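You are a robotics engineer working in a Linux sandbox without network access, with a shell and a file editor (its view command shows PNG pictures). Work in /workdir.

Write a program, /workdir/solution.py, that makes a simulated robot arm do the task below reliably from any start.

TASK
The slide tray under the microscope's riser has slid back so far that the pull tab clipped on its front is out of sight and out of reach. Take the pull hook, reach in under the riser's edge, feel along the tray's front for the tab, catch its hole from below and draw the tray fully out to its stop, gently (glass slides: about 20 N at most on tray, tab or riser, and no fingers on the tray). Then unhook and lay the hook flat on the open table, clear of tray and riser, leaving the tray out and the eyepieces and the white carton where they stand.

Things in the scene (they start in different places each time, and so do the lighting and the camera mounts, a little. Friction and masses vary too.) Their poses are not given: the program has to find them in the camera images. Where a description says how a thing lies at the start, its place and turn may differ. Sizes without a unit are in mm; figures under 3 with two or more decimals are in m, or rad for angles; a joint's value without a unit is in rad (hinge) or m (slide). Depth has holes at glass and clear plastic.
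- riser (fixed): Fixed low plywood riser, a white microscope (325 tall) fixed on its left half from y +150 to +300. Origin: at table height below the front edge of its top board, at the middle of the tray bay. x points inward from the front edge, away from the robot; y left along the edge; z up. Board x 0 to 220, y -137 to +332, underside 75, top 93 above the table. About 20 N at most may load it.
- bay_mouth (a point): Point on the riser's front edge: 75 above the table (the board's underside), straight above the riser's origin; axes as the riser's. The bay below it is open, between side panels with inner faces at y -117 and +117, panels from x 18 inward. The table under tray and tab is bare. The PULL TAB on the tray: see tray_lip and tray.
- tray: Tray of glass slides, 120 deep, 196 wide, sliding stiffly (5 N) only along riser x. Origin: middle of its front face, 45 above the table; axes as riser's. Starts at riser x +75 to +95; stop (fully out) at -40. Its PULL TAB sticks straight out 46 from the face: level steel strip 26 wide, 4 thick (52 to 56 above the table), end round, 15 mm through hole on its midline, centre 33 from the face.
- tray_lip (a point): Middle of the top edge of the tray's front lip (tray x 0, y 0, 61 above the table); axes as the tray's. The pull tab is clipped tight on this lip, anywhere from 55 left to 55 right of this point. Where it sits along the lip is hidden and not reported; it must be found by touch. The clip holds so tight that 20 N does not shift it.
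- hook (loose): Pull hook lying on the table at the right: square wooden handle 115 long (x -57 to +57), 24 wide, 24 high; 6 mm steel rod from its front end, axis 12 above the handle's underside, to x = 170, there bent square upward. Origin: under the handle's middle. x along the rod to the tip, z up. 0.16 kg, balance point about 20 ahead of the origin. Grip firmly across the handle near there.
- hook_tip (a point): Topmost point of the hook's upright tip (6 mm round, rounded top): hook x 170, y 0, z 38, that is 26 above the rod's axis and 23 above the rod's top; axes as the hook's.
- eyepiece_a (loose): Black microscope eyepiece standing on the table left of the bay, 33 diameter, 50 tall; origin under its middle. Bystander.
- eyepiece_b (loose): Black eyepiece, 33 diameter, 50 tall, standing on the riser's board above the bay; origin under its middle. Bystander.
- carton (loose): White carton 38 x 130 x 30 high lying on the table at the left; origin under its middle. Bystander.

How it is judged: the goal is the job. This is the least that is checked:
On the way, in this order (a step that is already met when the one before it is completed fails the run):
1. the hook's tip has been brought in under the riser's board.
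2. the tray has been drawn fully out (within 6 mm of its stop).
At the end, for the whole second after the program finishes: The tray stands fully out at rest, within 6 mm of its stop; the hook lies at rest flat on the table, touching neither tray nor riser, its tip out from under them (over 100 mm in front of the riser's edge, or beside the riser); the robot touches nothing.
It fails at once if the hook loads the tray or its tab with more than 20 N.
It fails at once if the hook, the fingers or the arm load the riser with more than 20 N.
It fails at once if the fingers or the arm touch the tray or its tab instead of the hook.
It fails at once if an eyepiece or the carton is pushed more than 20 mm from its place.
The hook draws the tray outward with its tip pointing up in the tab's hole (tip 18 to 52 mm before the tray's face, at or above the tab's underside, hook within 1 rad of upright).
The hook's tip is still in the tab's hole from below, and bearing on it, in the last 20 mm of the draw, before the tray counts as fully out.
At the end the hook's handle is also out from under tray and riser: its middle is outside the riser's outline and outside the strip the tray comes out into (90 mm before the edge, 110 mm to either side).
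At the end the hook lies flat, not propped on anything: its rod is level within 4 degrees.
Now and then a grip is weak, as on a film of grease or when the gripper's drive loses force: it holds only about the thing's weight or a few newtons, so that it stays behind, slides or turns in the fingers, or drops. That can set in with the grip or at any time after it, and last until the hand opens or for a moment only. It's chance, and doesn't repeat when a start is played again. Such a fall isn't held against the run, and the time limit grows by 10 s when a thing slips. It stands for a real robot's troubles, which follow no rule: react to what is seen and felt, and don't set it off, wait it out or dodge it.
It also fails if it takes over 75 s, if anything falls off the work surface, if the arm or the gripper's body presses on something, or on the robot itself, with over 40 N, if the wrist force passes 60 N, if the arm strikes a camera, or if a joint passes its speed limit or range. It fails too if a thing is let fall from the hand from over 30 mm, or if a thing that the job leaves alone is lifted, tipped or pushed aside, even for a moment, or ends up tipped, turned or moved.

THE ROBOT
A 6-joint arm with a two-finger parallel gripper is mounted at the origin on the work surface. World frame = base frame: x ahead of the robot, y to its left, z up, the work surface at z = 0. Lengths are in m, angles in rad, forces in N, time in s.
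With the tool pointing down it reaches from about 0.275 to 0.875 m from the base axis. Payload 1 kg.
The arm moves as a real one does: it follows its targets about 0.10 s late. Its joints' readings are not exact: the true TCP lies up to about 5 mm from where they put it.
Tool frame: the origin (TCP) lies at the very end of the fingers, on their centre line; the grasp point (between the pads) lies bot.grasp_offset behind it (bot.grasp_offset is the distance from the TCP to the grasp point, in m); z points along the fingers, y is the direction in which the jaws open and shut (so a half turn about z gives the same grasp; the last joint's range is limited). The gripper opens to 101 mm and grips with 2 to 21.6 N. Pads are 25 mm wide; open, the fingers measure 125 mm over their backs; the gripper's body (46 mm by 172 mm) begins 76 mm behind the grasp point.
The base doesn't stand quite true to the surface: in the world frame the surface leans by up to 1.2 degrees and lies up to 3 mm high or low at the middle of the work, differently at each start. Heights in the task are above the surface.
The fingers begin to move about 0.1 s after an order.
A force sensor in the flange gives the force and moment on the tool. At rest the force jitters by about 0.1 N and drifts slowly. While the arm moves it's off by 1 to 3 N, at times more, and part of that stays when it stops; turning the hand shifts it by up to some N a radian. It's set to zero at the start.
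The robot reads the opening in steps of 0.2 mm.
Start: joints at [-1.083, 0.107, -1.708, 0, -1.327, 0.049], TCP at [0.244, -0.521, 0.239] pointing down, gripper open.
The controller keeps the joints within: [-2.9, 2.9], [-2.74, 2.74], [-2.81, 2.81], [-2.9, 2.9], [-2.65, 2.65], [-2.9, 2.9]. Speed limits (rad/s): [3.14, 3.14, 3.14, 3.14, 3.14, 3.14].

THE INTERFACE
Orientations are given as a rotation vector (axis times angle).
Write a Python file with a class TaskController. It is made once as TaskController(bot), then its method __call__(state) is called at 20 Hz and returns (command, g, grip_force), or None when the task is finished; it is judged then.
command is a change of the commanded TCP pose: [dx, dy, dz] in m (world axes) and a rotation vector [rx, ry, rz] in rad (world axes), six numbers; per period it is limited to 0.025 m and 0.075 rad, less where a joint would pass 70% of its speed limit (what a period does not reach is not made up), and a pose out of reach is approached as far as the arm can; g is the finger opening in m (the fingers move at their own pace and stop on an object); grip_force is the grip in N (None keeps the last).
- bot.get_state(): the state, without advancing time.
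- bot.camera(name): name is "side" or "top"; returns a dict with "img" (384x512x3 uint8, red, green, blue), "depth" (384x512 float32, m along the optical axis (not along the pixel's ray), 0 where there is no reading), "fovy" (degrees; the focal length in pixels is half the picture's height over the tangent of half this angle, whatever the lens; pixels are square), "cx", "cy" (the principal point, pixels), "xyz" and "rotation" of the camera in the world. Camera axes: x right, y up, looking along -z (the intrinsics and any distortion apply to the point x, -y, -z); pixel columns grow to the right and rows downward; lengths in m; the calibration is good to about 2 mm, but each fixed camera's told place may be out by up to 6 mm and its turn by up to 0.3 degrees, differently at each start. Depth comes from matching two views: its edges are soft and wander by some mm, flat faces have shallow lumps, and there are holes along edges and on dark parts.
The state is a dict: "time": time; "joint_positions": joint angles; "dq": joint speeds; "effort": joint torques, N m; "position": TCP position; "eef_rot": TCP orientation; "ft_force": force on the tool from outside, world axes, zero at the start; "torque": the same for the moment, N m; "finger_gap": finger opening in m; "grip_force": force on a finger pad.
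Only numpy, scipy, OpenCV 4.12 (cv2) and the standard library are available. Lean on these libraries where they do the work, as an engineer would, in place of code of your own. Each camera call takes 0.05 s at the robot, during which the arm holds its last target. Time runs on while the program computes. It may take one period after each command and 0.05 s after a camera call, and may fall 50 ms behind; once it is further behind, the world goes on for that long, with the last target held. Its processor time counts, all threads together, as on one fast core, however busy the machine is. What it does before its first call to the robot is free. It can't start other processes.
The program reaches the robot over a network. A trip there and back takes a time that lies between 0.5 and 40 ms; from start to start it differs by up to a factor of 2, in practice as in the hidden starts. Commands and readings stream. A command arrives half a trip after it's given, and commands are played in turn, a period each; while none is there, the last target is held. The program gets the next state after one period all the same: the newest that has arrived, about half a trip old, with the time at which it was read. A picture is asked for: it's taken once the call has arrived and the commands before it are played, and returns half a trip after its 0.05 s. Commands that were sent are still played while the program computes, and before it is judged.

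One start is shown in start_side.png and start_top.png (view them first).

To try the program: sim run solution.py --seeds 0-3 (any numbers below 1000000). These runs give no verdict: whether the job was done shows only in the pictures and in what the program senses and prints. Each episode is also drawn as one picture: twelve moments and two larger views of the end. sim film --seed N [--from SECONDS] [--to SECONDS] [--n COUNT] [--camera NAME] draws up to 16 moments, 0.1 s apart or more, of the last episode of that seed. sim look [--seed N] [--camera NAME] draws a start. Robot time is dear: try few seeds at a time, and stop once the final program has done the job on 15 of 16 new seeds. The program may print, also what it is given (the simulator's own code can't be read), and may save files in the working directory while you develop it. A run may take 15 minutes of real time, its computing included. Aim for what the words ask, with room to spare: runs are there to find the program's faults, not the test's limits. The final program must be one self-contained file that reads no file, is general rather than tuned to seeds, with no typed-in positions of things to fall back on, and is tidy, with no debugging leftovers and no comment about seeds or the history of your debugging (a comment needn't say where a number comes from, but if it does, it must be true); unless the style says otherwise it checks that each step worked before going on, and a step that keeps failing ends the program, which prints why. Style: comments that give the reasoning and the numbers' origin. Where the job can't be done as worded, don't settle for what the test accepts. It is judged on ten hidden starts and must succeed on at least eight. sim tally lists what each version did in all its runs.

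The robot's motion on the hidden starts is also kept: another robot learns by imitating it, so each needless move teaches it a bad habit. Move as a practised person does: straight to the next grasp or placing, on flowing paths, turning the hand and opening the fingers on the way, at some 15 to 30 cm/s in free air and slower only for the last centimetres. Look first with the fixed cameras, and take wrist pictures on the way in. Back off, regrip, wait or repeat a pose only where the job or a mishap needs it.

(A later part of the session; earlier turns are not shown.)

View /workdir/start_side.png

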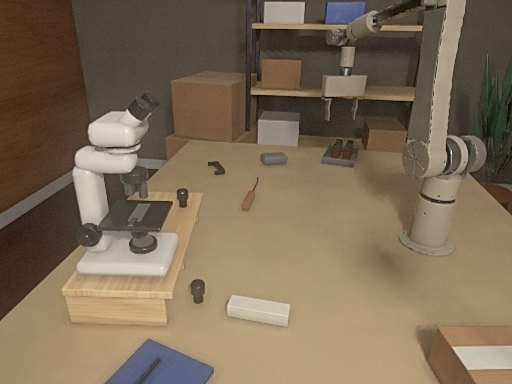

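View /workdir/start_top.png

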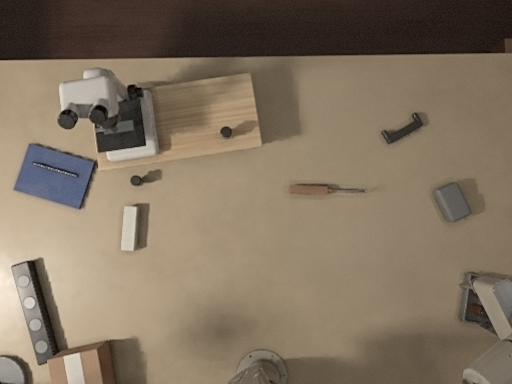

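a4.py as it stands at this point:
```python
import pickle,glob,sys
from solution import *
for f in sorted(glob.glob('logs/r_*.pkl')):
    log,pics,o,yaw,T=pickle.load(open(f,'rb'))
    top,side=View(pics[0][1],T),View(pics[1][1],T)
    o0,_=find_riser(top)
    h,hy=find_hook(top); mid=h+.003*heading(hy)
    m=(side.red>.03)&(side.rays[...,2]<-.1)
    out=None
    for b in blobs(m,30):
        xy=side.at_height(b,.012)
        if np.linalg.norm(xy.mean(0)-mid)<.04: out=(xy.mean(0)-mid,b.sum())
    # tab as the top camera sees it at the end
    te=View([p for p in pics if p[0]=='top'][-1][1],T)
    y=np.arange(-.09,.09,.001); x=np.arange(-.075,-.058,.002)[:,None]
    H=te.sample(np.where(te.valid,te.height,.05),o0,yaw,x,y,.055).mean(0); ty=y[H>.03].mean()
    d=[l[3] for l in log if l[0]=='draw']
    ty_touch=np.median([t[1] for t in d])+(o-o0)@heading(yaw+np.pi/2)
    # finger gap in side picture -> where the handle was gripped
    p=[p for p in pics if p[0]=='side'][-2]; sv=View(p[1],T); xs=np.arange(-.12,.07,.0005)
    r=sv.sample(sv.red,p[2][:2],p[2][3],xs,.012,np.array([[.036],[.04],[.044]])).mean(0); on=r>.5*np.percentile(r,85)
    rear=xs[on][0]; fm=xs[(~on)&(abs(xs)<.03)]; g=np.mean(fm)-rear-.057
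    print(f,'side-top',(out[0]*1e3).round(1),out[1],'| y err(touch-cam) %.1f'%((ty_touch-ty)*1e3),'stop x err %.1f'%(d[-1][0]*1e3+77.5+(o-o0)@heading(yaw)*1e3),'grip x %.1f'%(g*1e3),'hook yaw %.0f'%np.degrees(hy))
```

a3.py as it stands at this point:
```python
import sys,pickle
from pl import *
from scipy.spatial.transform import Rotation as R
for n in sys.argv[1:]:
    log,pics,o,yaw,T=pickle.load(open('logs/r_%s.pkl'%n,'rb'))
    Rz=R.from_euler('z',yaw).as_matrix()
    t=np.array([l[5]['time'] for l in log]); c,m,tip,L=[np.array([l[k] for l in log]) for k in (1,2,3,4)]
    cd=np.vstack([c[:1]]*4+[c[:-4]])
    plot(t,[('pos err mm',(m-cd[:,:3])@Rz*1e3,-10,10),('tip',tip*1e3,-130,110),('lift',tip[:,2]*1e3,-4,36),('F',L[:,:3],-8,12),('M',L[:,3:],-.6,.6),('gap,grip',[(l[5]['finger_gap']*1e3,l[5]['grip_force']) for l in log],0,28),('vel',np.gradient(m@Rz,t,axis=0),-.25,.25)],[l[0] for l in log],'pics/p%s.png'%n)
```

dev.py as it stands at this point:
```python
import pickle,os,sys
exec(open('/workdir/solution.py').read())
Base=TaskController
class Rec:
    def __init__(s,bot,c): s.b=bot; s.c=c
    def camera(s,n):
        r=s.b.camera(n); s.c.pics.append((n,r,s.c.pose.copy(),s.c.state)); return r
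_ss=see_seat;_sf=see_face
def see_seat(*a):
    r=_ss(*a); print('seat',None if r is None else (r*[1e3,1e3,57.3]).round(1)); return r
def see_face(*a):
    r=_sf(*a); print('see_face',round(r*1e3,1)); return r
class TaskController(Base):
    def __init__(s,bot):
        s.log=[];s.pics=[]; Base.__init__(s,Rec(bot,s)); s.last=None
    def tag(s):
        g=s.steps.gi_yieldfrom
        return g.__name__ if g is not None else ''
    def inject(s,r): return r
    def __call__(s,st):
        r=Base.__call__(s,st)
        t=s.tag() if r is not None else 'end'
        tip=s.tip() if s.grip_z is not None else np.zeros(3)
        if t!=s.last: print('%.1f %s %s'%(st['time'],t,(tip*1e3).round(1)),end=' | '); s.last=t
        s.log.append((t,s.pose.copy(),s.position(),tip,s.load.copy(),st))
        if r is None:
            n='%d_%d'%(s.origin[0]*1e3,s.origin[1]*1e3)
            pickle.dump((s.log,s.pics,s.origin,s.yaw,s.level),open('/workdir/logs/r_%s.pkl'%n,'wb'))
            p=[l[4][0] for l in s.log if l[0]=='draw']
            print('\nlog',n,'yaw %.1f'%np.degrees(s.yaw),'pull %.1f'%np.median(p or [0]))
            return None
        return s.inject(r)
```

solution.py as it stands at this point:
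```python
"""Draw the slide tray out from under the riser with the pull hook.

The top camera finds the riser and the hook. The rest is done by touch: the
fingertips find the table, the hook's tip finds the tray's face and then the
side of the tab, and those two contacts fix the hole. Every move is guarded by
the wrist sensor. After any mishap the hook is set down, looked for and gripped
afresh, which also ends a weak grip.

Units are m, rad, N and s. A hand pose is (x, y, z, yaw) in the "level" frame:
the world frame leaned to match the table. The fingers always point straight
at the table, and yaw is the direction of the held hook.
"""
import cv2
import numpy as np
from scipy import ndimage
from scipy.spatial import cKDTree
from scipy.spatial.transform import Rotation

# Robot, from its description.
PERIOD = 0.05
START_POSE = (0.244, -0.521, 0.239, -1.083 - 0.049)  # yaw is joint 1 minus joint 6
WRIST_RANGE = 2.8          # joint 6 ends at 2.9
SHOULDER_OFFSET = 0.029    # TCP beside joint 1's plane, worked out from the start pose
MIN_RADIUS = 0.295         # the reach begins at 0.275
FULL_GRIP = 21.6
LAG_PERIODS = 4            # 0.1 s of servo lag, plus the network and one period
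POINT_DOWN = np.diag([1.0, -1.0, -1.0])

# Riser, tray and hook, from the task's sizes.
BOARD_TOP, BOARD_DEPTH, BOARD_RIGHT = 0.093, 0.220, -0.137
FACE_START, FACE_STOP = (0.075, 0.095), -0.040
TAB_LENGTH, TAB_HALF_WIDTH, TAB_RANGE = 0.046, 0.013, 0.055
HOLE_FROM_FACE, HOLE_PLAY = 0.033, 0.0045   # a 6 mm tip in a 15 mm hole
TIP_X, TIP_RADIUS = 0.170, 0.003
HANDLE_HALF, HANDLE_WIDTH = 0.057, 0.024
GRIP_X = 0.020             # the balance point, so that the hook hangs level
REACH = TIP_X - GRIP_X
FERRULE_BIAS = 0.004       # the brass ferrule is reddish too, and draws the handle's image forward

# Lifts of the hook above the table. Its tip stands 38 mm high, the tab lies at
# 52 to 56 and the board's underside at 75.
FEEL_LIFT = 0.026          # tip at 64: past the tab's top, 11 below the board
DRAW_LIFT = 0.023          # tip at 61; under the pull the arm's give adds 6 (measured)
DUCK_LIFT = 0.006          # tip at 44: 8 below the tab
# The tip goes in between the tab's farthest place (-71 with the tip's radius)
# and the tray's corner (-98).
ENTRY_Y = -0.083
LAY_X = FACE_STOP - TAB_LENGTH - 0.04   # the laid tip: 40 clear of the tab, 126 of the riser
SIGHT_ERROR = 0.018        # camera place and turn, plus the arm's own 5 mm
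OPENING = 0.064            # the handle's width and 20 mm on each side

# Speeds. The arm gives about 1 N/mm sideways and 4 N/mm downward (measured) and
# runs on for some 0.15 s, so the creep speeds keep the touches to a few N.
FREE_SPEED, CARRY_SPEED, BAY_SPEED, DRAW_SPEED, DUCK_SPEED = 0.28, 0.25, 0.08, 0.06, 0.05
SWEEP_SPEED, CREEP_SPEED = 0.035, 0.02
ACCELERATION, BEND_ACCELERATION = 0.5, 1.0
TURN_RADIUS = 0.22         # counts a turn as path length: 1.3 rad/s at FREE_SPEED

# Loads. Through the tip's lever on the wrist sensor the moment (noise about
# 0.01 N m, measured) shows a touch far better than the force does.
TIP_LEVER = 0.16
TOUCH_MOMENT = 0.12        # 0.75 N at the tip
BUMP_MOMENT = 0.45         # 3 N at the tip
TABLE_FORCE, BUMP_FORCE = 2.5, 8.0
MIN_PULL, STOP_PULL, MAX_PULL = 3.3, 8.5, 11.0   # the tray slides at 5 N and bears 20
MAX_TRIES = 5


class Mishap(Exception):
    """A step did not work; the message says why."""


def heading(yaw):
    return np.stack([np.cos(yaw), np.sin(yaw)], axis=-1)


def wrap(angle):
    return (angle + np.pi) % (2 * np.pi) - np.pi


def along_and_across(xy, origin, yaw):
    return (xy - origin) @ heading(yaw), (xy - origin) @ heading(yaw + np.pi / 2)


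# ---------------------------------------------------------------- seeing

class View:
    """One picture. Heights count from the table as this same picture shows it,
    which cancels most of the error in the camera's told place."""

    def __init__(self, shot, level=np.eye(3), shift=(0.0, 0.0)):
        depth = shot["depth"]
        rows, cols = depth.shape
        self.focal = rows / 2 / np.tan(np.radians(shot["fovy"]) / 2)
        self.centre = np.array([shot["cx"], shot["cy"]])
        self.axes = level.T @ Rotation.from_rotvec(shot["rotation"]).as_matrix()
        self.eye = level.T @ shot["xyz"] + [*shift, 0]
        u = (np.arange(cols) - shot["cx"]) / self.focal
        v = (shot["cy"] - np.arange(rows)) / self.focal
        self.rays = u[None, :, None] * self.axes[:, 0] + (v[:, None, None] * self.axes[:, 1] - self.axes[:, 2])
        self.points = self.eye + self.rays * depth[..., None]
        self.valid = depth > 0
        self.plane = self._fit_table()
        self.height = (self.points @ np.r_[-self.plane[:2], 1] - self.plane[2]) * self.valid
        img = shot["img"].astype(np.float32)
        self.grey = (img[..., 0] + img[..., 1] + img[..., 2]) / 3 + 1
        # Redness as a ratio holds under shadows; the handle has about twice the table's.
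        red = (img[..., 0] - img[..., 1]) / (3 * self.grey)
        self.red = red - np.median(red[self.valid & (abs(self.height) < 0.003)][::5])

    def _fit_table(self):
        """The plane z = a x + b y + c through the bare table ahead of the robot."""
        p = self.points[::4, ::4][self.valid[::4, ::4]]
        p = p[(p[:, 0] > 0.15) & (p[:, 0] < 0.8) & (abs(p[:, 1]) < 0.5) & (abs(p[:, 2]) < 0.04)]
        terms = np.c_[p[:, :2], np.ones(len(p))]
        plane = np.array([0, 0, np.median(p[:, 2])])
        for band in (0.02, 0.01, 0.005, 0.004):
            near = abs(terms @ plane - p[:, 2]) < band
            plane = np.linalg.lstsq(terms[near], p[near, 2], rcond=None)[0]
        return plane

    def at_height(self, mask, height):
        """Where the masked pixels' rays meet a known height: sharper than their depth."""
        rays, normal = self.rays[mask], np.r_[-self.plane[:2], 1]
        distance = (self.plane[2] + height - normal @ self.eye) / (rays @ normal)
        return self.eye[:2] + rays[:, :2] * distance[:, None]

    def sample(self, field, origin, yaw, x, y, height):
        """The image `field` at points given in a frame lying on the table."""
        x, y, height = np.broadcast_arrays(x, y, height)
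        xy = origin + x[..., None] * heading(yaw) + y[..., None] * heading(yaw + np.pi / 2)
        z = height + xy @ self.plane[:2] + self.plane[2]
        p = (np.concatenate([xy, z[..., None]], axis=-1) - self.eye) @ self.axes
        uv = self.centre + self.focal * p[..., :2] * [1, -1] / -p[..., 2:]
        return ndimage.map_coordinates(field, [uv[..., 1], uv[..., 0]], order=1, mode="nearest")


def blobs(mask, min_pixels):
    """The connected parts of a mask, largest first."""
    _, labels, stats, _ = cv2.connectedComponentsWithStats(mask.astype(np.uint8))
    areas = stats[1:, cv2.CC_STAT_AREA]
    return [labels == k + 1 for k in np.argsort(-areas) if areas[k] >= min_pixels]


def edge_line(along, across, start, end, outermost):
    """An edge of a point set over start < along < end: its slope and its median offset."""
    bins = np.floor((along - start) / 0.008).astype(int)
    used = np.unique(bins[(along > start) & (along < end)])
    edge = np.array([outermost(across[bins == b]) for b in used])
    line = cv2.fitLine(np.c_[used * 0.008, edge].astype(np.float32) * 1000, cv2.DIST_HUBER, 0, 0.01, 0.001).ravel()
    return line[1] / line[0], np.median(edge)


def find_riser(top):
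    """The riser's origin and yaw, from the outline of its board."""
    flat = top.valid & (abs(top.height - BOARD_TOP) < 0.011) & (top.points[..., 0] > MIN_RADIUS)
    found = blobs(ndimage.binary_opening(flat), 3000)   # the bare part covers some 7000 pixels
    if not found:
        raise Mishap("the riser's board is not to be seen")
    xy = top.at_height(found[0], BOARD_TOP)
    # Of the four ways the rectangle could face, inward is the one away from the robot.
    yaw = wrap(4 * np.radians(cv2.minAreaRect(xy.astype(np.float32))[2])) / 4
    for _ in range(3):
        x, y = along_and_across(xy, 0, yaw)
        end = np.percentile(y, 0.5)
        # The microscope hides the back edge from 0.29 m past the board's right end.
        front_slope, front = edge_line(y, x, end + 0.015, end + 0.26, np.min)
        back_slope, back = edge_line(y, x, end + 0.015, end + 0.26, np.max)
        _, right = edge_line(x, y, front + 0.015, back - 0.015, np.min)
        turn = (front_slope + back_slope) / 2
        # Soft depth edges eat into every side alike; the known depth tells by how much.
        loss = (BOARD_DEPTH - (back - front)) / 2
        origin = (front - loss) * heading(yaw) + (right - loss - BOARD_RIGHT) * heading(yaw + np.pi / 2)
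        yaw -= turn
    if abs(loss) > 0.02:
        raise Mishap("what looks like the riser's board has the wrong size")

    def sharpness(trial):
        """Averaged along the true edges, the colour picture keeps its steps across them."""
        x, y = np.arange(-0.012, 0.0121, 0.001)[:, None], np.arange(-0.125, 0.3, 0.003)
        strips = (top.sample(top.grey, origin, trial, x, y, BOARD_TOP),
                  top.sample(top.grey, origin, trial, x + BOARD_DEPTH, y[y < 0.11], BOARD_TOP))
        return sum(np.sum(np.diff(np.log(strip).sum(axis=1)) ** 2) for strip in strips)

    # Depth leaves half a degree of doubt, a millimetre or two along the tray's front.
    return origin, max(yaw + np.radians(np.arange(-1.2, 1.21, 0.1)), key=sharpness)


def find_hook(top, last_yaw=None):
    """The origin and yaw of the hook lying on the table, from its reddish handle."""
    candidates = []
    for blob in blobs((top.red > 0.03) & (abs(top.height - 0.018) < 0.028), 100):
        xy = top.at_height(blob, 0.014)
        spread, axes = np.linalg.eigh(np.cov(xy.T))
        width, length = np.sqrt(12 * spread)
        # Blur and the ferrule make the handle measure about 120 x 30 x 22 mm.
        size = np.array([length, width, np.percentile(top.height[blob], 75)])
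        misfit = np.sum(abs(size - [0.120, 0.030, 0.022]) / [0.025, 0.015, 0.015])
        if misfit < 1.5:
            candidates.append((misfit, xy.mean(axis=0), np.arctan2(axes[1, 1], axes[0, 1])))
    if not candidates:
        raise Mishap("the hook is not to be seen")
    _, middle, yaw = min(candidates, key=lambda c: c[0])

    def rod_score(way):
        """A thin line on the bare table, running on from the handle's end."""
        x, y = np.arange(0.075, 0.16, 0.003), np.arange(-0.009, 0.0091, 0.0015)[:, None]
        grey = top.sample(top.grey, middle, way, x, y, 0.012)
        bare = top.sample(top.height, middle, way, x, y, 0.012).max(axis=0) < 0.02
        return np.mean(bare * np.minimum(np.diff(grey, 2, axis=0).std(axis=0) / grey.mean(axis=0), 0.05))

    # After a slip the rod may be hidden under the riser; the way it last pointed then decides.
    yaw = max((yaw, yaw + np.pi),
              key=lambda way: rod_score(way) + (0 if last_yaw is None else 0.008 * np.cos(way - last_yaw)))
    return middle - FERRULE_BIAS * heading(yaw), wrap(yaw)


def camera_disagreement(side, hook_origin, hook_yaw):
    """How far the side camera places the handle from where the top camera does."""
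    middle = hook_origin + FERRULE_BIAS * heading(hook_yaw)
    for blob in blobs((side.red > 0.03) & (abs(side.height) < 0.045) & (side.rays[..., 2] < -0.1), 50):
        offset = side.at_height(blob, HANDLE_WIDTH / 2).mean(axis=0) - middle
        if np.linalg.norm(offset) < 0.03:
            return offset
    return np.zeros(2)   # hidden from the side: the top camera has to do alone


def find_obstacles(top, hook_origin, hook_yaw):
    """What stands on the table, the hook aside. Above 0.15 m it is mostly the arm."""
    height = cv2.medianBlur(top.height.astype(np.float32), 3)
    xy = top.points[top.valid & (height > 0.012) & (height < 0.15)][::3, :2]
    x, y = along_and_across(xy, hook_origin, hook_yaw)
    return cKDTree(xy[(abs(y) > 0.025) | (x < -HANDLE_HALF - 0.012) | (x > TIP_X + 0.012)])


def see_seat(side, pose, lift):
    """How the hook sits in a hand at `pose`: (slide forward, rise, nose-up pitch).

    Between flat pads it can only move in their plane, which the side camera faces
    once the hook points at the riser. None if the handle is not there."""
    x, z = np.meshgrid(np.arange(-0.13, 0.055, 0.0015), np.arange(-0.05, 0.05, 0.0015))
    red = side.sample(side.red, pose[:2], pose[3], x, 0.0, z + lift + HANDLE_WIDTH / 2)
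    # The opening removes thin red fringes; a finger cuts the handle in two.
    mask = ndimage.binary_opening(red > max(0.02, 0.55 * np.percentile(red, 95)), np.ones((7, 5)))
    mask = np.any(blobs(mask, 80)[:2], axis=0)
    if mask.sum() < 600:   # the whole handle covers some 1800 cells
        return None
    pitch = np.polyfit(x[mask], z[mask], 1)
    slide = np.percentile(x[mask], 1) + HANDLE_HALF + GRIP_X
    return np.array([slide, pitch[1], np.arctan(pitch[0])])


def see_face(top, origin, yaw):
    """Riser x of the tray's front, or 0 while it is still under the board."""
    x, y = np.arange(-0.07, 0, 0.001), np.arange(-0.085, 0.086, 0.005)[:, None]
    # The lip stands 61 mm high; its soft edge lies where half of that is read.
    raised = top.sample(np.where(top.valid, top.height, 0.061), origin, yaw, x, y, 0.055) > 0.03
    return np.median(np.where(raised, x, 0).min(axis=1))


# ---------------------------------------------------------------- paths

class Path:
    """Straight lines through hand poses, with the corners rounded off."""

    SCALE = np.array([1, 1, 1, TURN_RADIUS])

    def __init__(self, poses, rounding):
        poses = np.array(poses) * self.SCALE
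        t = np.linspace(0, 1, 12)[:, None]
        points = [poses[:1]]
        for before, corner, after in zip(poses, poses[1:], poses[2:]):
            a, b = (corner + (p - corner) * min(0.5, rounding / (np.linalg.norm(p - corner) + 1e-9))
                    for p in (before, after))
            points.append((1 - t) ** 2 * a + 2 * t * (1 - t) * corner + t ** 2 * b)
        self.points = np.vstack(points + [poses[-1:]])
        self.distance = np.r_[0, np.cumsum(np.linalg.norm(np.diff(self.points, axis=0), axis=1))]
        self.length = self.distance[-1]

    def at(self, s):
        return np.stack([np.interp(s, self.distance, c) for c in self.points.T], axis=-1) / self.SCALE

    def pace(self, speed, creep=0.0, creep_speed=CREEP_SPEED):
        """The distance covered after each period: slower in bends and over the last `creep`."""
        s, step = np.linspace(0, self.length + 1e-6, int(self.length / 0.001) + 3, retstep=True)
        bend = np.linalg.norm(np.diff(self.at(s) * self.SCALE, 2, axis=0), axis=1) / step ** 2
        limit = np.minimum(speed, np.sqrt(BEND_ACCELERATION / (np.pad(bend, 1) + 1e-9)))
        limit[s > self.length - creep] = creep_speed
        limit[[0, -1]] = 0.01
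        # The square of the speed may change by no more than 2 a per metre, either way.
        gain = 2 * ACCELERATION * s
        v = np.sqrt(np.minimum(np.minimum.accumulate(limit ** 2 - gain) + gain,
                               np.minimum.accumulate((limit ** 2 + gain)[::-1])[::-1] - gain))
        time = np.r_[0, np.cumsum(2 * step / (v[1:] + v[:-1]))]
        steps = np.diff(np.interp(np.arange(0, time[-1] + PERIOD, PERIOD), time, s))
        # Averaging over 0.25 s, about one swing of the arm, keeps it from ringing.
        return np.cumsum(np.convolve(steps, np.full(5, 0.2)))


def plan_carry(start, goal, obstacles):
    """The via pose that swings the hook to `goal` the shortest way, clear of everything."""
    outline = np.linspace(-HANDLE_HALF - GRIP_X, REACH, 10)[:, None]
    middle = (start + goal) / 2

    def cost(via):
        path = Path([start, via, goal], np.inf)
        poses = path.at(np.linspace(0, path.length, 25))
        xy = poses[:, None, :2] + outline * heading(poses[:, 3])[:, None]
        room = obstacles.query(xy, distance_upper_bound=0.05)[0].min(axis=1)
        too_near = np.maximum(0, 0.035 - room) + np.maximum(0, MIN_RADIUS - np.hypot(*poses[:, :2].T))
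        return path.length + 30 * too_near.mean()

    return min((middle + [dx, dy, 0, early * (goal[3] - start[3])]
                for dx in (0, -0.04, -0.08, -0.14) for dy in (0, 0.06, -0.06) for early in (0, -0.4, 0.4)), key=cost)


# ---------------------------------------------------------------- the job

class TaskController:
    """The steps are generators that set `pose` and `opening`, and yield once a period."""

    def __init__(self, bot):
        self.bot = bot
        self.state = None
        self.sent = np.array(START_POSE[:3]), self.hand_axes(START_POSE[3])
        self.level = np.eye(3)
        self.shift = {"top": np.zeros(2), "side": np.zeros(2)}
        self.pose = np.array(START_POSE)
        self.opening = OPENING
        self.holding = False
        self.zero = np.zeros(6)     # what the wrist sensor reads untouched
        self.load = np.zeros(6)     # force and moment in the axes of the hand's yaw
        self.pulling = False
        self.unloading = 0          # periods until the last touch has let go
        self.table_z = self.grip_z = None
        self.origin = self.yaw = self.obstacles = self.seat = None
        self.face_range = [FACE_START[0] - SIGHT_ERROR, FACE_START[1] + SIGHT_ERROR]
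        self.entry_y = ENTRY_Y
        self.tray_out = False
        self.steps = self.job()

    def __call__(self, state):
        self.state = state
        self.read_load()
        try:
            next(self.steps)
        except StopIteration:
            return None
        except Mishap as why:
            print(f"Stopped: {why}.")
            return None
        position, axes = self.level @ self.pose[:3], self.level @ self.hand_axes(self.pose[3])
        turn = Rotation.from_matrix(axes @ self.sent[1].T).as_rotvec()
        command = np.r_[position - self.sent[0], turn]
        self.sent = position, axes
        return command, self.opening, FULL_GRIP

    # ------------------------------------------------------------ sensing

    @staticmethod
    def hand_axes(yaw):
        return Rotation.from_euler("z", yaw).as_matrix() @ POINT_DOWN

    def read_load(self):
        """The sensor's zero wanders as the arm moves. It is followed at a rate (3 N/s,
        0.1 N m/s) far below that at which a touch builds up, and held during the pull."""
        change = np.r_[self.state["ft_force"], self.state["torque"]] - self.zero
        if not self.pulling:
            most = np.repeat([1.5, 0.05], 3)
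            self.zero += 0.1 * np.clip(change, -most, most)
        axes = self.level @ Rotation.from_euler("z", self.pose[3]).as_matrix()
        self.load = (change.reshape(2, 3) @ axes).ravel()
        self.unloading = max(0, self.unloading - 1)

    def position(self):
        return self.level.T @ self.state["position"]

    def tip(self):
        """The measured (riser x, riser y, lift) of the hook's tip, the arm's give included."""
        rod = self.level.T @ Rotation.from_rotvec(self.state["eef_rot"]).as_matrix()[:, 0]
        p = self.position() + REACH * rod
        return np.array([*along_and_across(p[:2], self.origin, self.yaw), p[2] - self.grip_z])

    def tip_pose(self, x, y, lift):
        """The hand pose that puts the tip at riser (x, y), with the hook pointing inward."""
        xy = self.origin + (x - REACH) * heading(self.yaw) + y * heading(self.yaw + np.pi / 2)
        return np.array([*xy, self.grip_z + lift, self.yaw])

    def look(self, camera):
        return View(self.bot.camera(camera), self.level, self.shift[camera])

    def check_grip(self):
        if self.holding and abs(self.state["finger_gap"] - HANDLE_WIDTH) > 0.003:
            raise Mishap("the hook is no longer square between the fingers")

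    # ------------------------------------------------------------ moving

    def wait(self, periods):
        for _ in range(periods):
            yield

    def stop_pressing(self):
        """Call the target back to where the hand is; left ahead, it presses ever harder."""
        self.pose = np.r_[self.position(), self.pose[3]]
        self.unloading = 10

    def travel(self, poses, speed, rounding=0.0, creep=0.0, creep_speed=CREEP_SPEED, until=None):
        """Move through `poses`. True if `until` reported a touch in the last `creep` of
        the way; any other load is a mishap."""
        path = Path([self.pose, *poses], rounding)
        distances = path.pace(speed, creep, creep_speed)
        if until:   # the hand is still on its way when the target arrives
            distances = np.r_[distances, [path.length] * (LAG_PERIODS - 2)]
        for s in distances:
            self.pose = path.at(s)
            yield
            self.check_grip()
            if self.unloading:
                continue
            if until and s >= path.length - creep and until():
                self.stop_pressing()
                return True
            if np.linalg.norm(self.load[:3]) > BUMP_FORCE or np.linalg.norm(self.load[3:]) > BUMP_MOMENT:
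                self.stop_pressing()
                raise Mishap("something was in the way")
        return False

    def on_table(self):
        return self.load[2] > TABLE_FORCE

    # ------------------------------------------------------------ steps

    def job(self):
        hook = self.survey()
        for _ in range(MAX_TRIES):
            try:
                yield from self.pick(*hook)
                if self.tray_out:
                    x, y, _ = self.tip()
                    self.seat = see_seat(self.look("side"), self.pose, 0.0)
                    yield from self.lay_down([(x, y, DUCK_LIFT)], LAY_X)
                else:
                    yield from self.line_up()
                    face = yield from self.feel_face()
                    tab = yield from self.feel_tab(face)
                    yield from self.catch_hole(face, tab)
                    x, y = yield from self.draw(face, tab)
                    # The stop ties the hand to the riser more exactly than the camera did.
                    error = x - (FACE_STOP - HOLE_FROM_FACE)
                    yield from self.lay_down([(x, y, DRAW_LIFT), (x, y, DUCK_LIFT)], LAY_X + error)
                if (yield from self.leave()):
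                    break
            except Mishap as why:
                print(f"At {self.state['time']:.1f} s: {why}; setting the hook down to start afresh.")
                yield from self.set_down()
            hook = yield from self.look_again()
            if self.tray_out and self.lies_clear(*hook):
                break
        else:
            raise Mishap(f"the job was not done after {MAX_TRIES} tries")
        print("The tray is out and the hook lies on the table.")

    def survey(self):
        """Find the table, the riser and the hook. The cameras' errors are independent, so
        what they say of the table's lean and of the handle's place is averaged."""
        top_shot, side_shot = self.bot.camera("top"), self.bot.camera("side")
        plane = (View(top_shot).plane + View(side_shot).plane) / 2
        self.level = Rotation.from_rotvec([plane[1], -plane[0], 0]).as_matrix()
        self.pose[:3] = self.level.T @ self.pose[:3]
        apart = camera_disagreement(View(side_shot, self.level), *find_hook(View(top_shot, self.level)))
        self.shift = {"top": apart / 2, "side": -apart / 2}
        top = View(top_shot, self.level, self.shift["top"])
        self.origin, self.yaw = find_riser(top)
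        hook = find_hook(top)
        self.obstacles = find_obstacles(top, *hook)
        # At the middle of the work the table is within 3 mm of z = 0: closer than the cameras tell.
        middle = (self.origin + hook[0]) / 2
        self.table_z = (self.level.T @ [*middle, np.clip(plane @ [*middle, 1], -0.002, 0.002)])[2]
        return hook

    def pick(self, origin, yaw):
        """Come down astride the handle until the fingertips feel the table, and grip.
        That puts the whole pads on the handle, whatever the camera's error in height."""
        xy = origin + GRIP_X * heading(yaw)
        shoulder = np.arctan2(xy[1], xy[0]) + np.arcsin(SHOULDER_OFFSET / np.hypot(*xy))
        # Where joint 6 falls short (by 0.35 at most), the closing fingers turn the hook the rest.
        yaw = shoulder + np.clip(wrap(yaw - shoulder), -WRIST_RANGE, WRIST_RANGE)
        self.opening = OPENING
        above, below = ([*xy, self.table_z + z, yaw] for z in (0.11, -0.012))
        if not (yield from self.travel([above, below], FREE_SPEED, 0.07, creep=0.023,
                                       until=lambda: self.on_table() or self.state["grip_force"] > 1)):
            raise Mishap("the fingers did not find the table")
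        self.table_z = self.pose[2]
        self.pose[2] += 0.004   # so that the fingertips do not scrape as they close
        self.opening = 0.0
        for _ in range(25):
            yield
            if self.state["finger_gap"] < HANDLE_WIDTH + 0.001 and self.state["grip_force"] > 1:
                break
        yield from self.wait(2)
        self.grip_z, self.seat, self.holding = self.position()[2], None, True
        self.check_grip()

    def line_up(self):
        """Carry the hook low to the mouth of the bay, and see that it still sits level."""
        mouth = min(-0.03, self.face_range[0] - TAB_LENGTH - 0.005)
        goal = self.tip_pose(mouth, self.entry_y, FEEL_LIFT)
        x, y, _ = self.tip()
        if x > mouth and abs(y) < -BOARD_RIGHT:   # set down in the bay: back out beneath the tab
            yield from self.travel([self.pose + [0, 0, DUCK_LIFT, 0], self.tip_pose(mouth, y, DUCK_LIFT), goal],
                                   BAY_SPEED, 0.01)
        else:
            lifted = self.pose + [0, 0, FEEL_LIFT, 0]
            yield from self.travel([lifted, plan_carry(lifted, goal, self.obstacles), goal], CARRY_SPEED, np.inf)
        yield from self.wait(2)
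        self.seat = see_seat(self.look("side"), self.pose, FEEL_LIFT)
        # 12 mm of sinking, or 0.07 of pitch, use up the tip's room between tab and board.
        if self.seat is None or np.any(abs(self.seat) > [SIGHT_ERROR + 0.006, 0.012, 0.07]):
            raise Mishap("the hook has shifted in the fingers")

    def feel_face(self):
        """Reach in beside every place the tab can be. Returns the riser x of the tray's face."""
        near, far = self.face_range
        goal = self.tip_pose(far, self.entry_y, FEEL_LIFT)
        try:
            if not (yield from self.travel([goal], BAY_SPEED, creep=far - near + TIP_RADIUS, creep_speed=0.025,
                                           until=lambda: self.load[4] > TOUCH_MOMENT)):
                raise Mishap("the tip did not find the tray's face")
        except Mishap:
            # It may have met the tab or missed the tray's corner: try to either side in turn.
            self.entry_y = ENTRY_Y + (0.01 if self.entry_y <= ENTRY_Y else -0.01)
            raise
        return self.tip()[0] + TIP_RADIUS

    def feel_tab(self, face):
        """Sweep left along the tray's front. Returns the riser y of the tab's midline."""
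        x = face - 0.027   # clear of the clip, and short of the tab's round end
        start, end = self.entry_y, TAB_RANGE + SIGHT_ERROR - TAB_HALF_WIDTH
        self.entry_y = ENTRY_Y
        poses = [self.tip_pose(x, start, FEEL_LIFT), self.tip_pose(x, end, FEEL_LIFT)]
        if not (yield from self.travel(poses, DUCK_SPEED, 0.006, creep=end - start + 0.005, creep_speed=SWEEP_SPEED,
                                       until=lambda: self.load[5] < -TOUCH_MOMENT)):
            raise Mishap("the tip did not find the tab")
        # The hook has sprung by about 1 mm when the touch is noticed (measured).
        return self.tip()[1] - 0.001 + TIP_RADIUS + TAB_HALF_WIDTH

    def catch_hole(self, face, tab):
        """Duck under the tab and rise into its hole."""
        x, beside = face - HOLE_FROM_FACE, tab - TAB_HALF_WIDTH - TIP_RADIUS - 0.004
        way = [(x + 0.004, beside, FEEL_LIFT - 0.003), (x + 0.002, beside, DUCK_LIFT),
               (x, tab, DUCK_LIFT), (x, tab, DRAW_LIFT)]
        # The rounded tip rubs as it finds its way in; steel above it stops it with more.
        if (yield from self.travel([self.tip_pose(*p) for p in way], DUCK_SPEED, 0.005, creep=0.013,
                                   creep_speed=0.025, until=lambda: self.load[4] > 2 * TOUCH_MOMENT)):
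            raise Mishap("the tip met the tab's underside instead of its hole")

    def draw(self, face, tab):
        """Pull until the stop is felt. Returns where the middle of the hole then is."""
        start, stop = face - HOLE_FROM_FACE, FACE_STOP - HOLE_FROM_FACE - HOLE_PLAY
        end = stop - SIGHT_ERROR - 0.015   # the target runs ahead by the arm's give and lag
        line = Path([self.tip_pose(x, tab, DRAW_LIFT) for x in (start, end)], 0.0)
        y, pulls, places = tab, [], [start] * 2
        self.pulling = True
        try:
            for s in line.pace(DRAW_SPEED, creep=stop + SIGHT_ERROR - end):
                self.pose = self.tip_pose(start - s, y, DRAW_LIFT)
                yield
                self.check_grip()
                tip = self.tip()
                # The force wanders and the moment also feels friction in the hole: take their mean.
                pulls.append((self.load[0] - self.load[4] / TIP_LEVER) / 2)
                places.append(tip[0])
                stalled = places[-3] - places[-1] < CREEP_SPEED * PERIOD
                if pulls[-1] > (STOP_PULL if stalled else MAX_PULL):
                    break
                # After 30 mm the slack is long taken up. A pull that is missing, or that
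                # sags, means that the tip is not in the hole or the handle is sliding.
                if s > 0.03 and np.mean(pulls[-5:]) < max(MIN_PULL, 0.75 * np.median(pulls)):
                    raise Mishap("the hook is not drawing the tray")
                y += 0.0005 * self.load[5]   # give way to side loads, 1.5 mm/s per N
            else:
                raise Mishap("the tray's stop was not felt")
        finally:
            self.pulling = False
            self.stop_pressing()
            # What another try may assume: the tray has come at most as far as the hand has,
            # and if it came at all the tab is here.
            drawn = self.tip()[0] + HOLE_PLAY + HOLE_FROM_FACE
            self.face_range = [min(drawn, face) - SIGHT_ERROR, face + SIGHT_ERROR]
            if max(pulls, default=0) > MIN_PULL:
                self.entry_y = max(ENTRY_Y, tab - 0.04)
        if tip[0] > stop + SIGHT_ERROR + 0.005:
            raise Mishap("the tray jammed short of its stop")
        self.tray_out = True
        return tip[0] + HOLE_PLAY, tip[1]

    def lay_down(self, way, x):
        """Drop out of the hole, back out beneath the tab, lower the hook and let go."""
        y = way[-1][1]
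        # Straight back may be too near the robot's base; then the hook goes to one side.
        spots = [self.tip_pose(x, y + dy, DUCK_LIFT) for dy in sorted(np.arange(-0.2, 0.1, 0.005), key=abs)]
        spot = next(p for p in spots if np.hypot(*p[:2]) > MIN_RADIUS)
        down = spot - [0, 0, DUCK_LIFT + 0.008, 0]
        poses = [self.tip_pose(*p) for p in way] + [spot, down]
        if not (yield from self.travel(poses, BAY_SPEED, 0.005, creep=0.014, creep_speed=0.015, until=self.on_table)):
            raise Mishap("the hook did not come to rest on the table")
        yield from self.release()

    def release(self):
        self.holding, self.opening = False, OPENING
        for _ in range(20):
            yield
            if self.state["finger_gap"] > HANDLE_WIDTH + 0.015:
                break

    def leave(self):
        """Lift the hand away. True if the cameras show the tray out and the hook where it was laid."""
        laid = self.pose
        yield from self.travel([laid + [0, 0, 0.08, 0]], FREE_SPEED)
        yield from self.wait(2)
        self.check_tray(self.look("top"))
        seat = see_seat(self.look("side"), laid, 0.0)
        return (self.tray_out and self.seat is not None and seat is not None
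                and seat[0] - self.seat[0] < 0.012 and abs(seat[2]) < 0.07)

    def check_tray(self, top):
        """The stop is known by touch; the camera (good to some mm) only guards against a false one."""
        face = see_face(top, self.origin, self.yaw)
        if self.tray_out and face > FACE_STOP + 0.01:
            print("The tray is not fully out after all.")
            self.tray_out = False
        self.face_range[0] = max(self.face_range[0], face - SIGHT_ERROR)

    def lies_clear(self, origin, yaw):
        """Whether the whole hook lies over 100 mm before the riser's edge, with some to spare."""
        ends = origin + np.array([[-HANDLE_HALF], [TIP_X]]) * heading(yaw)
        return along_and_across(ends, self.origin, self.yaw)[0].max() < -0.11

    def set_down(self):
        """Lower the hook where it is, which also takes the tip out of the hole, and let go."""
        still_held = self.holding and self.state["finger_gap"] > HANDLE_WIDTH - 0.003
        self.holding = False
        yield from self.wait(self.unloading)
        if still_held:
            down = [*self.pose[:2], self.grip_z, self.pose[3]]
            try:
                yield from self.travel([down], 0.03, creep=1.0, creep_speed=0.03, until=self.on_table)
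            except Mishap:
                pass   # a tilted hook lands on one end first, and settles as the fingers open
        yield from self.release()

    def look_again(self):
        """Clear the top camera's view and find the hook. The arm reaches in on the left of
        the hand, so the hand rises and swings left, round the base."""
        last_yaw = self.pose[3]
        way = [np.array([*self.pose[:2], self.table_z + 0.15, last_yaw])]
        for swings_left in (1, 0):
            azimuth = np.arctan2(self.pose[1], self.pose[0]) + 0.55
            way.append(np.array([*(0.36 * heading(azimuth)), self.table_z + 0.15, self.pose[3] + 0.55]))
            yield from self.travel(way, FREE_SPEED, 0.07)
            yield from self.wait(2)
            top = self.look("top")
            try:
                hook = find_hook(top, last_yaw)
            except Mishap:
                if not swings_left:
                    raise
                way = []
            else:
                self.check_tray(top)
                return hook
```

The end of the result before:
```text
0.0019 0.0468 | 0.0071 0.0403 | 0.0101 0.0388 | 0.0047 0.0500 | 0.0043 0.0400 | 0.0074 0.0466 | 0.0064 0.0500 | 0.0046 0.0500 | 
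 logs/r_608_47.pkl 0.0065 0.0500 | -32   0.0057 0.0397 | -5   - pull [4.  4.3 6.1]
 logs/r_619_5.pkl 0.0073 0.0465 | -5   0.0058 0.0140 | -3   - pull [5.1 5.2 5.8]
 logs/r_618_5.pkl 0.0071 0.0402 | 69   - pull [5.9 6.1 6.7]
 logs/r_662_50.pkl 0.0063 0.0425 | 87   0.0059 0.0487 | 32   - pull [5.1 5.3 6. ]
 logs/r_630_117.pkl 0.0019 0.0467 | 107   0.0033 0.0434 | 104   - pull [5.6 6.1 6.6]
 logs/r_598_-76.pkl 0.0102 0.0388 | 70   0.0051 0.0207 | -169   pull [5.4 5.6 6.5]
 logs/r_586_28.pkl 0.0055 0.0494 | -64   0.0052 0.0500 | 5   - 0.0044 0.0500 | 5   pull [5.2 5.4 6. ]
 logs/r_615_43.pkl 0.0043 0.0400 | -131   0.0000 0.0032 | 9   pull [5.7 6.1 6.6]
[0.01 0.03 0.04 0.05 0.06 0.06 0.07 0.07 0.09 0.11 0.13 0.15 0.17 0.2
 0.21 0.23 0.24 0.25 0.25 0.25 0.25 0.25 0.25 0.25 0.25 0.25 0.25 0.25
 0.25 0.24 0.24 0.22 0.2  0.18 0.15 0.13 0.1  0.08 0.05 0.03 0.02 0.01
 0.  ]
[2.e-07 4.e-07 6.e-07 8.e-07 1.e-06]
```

```bash
cd /workdir; sed -i 's/0.75 \* np.median(pulls)/0.7 * np.median(pulls)/' solution.py; sed -i 's/^import pickle,os,sys/import pickle,os,sys,numpy; numpy.set_printoptions(suppress=True)/' dev.py; sim run dev.py --seeds 40-47 | grep -v drawn
```

```text
seed 40: ran (22.89 s, 0.06 s of it while the program computed)
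  peaks (forces smoothed over 0.04 s; joint_speed as a share of its limit): {'wrist_N': 10.78, 'joint_speed': 0.27}
  printed:
    0.0 pick [0. 0. 0.] | 4.2 line_up [ -98.1 -470.7   -0.1] | seat [ 5.5 -2.5  0.7]
    6.8 feel_face [-29.3 -82.7  26.7] | 9.2 feel_tab [ 78.5 -82.5  25.1] | 13.1 catch_hole [54.7 26.  25.5] | 14.8 draw [48.9 41.6 22.6] | 18.4 lay_down [-77.   42.9  33.8] | 20.3 leave [-124.5   44.1   -0.6] | see_face -42.0
    seat [ 5.5 -2.2 -0.5]
    The tray is out and the hook lies on the table.
    21.4 end [-124.6   44.1   79.4] | 
    log 645_-2 yaw -10.0 pull 5.5
seed 41: ran (23.32 s, 0.07 s of it while the program computed)
  peaks (forces smoothed over 0.04 s; joint_speed as a share of its limit): {'wrist_N': 9.8, 'joint_speed': 0.39}
  printed:
    0.0 pick [0. 0. 0.] | 5.6 line_up [-238.5 -346.9    0.3] | seat [ 7.5 -0.6  0.4]
    9.0 feel_face [-28.8 -82.4  28.1] | 11.1 feel_tab [ 67.7 -82.6  24.8] | 13.3 catch_hole [ 44.  -32.3  25.7] | 15.0 draw [ 38.  -17.   22.5] | 18.8 lay_down [-85.1 -16.7  33.6] | 20.7 leave [-132.4  -15.7    0.1] | see_face -41.0
    seat [ 7.  -0.2  0.9]
    The tray is out and the hook lies on the table.
    21.8 end [-132.8  -15.9   79.9] | 
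    log 585_106 yaw 7.4 pull 5.5
seed 42: ran (26.36 s, 0.06 s of it while the program computed)
  peaks (forces smoothed over 0.04 s; joint_speed as a share of its limit): {'wrist_N': 10.37, 'joint_speed': 0.42}
  printed:
    0.0 pick [0. 0. 0.] | 5.2 line_up [-304.5 -328.8    0.4] | seat [14.5  2.1  1. ]
    9.4 feel_face [-28.5 -82.9  27.8] | 11.7 feel_tab [ 74.  -82.5  24.7] | 15.8 catch_hole [50.3 33.7 25.5] | 17.6 draw [44.4 49.4 22.5] | 21.8 lay_down [-92.   51.5  33.8] | 23.8 leave [-138.9   52.6    0. ] | see_face -40.0
    seat [10.  -0.   1.2]
    The tray is out and the hook lies on the table.
    24.9 end [-139.7   52.6   79.5] | 
    log 601_88 yaw 5.4 pull 5.8
seed 43: ran (21.71 s, 0.05 s of it while the program computed)
  peaks (forces smoothed over 0.04 s; joint_speed as a share of its limit): {'wrist_N': 10.71, 'joint_speed': 0.34}
  printed:
    0.0 pick [0. 0. 0.] | 4.9 line_up [-160.5 -245.3    0.1] | seat [ 5.5 -0.6  2.6]
    7.4 feel_face [-28.4 -83.   28.4] | 9.9 feel_tab [ 80.  -82.5  24.7] | 11.8 catch_hole [ 56.4 -45.9  25.7] | 13.6 draw [ 50.3 -30.5  22.5] | 17.2 lay_down [-78.  -31.6  33.1] | 19.1 leave [-125.6  -31.2   -0.1] | see_face -39.0
    seat [5.5 0.5 0.6]
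    The tray is out and the hook lies on the table.
    20.2 end [-125.8  -30.8   79.7] | 
    log 577_-48 yaw 7.7 pull 5.6
seed 44: ran (24.33 s, 0.08 s of it while the program computed)
  peaks (forces smoothed over 0.04 s; joint_speed as a share of its limit): {'wrist_N': 10.07, 'joint_speed': 0.29}
  printed:
    0.0 pick [0. 0. 0.] | 4.7 line_up [-194.3 -359.3   -0.2] | seat [ 8.5 -1.3  1.2]
    7.3 feel_face [-29.  -82.8  26.7] | 9.9 feel_tab [ 80.7 -82.6  24.9] | 13.8 catch_hole [57.1 26.8 25.8] | 15.5 draw [51.1 42.  22.5] | 19.6 lay_down [-86.4  42.7  33.7] | 21.7 leave [-134.   103.2    2.4] | see_face -42.0
    seat [8.5 1.2 0.9]
    The tray is out and the hook lies on the table.
    22.8 end [-133.8  102.9   82.5] | 
    log 565_82 yaw 10.8 pull 5.5
seed 45: ran (24.53 s, 0.07 s of it while the program computed)
  peaks (forces smoothed over 0.04 s; joint_speed as a share of its limit): {'wrist_N': 10.07, 'joint_speed': 0.36}
  printed:
    0.0 pick [0. 0. 0.] | 4.8 line_up [-311.6 -386.2    0.1] | seat [11.5  1.1 -0.8]
    8.3 feel_face [-28.8 -82.9  27.5] | 10.6 feel_tab [ 73.8 -82.5  24.5] | 14.3 catch_hole [50.2 19.4 25.5] | 16.0 draw [44.2 34.9 22.5] | 20.0 lay_down [-85.6  34.7  35.2] | 21.9 leave [-132.9   35.5    0.7] | see_face -41.0
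    seat [10.   1.5  0.9]
    The tray is out and the hook lies on the table.
    23.0 end [-133.    35.6   80.9] | 
    log 671_31 yaw 7.3 pull 5.7
seed 46: ran (21.35 s, 0.07 s of it while the program computed)
  peaks (forces smoothed over 0.04 s; joint_speed as a share of its limit): {'wrist_N': 9.93, 'joint_speed': 0.32}
  printed:
    0.0 pick [0. 0. 0.] | 5.2 line_up [ -15.2 -222.4   -0. ] | seat [5.5 1.1 1.2]
    7.8 feel_face [-28.3 -82.5  28.3] | 10.1 feel_tab [ 74.9 -82.5  25. ] | 11.6 catch_hole [ 51.2 -56.4  25.5] | 13.3 draw [ 45.2 -41.   22.5] | 16.8 lay_down [-76.2 -41.5  34.1] | 18.8 leave [-122.8  -40.7    0.4] | see_face -37.0
    seat [ 5.5 -0.5  0.1]
    The tray is out and the hook lies on the table.
    19.9 end [-124.1  -40.6   79.6] | 
    log 578_46 yaw 2.5 pull 5.7
seed 47: ran (23.57 s, 0.06 s of it while the program computed)
  peaks (forces smoothed over 0.04 s; joint_speed as a share of its limit): {'wrist_N': 10.11, 'joint_speed': 0.41}
  printed:
    0.0 pick [0. 0. 0.] | 6.0 line_up [-249.9 -209.1    0.3] | seat [14.5  0.3  1.8]
    9.3 feel_face [-28.4 -82.1  28.3] | 11.3 feel_tab [ 66.2 -82.5  24.6] | 13.4 catch_hole [ 42.4 -35.   25.5] | 15.2 draw [ 36.6 -19.5  22.6] | 18.9 lay_down [-84.  -19.1  34.5] | 21.0 leave [-131.1  -18.    -1. ] | see_face -42.0
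    seat [14.5 -1.3  0.5]
    The tray is out and the hook lies on the table.
    22.1 end [-132.   -18.2   78.6] | 
    log 676_-19 yaw -9.0 pull 5.5
8 run
```

```bash
cd /workdir; python3 a4.py 2>&1; python3 a3.py 565_82; ls -t pics | head -12
```

View /workdir/pics/p565_82.png

View /workdir/pics/film_20_44.png

```text
logs/r_565_82.pkl side-top [-3.3  7.9] 145 | y err(touch-cam) -0.8 stop x err -9.7 grip x 16.3 hook yaw -85
logs/r_577_-48.pkl side-top [-3.6  3.4] 149 | y err(touch-cam) 0.3 stop x err -2.3 grip x 17.3 hook yaw 62
logs/r_578_46.pkl side-top [0.2 9. ] 201 | y err(touch-cam) 6.4 stop x err 1.3 grip x 25.5 hook yaw 57
logs/r_585_106.pkl side-top [ 4.2 -9. ] 134 | y err(touch-cam) -2.5 stop x err -5.9 grip x 12.3 hook yaw 113
logs/r_586_28.pkl side-top [-4.2 -0.2] 177 | y err(touch-cam) 3.6 stop x err -0.5 grip x 22.3 hook yaw -64
logs/r_598_-76.pkl side-top [ 5.4 12.7] 168 | y err(touch-cam) 5.5 stop x err -13.3 grip x 23.3 hook yaw 70
logs/r_601_88.pkl side-top [1.6 6.2] 247 | y err(touch-cam) 0.5 stop x err -12.8 grip x 14.3 hook yaw 172
logs/r_608_47.pkl side-top [ 5.4 -5.3] 255 | y err(touch-cam) 0.1 stop x err 1.2 grip x 24.5 hook yaw -32
logs/r_615_43.pkl side-top [7.2 4.9] 275 | y err(touch-cam) -2.3 stop x err 6.7 grip x 29.8 hook yaw -131
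logs/r_618_5.pkl side-top [1.3 9.1] 157 | y err(touch-cam) 9.3 stop x err -6.7 grip x 16.5 hook yaw 69
logs/r_619_5.pkl side-top [-0.1 -1.9] 267 | y err(touch-cam) 6.1 stop x err 3.1 grip x 22.5 hook yaw -5
logs/r_630_117.pkl side-top [  2.3 -14. ] 121 | y err(touch-cam) -10.3 stop x err 5.4 grip x 25.3 hook yaw 107
logs/r_645_-2.pkl side-top [ 1.9 12.3] 147 | y err(touch-cam) 7.9 stop x err 0.3 grip x 20.0 hook yaw -94
logs/r_662_50.pkl side-top [ 0.9 -6. ] 116 | y err(touch-cam) 1.2 stop x err -6.7 grip x 27.5 hook yaw 87
logs/r_671_31.pkl side-top [-3.3  5.4] 263 | y err(touch-cam) 5.3 stop x err -8.9 grip x 16.0 hook yaw -139
logs/r_676_-19.pkl side-top [-12.4 -11.2] 242 | y err(touch-cam) -2.3 stop x err -11.3 grip x 16.5 hook yaw 146
p565_82.png
film_27_47.png
film_27_46.png
film_27_45.png
film_27_44.png
film_27_43.png
film_27_42.png
film_27_41.png
film_27_40.png
p586_28.png
p662_50.png
p608_47.png
```

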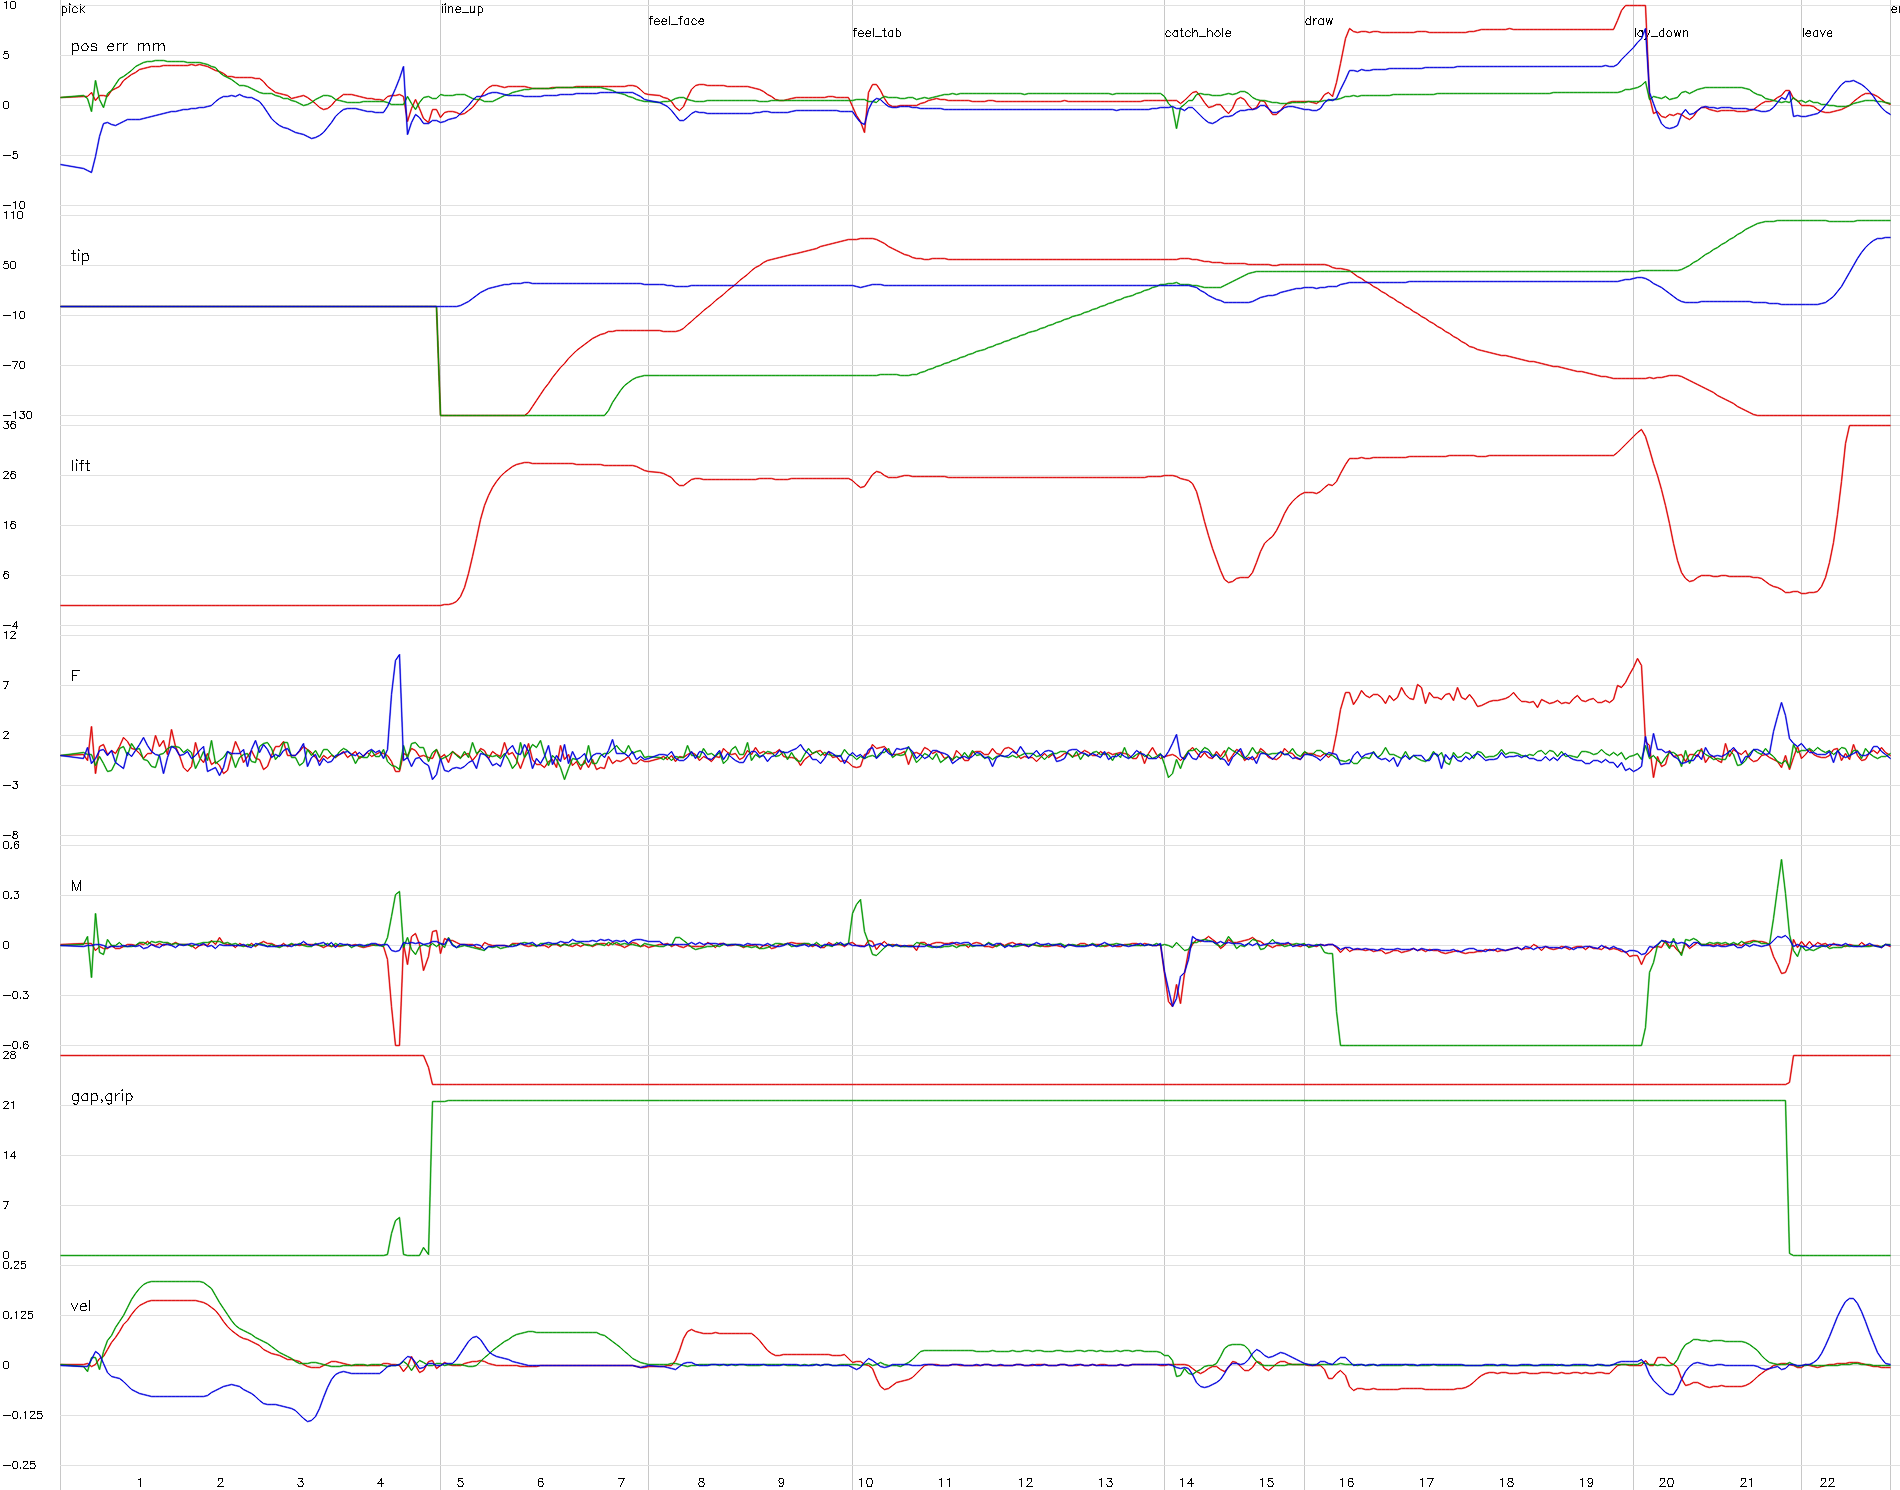

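```text
The path /workdir/pics/film_20_44.png does not exist. Please provide a valid path.
```

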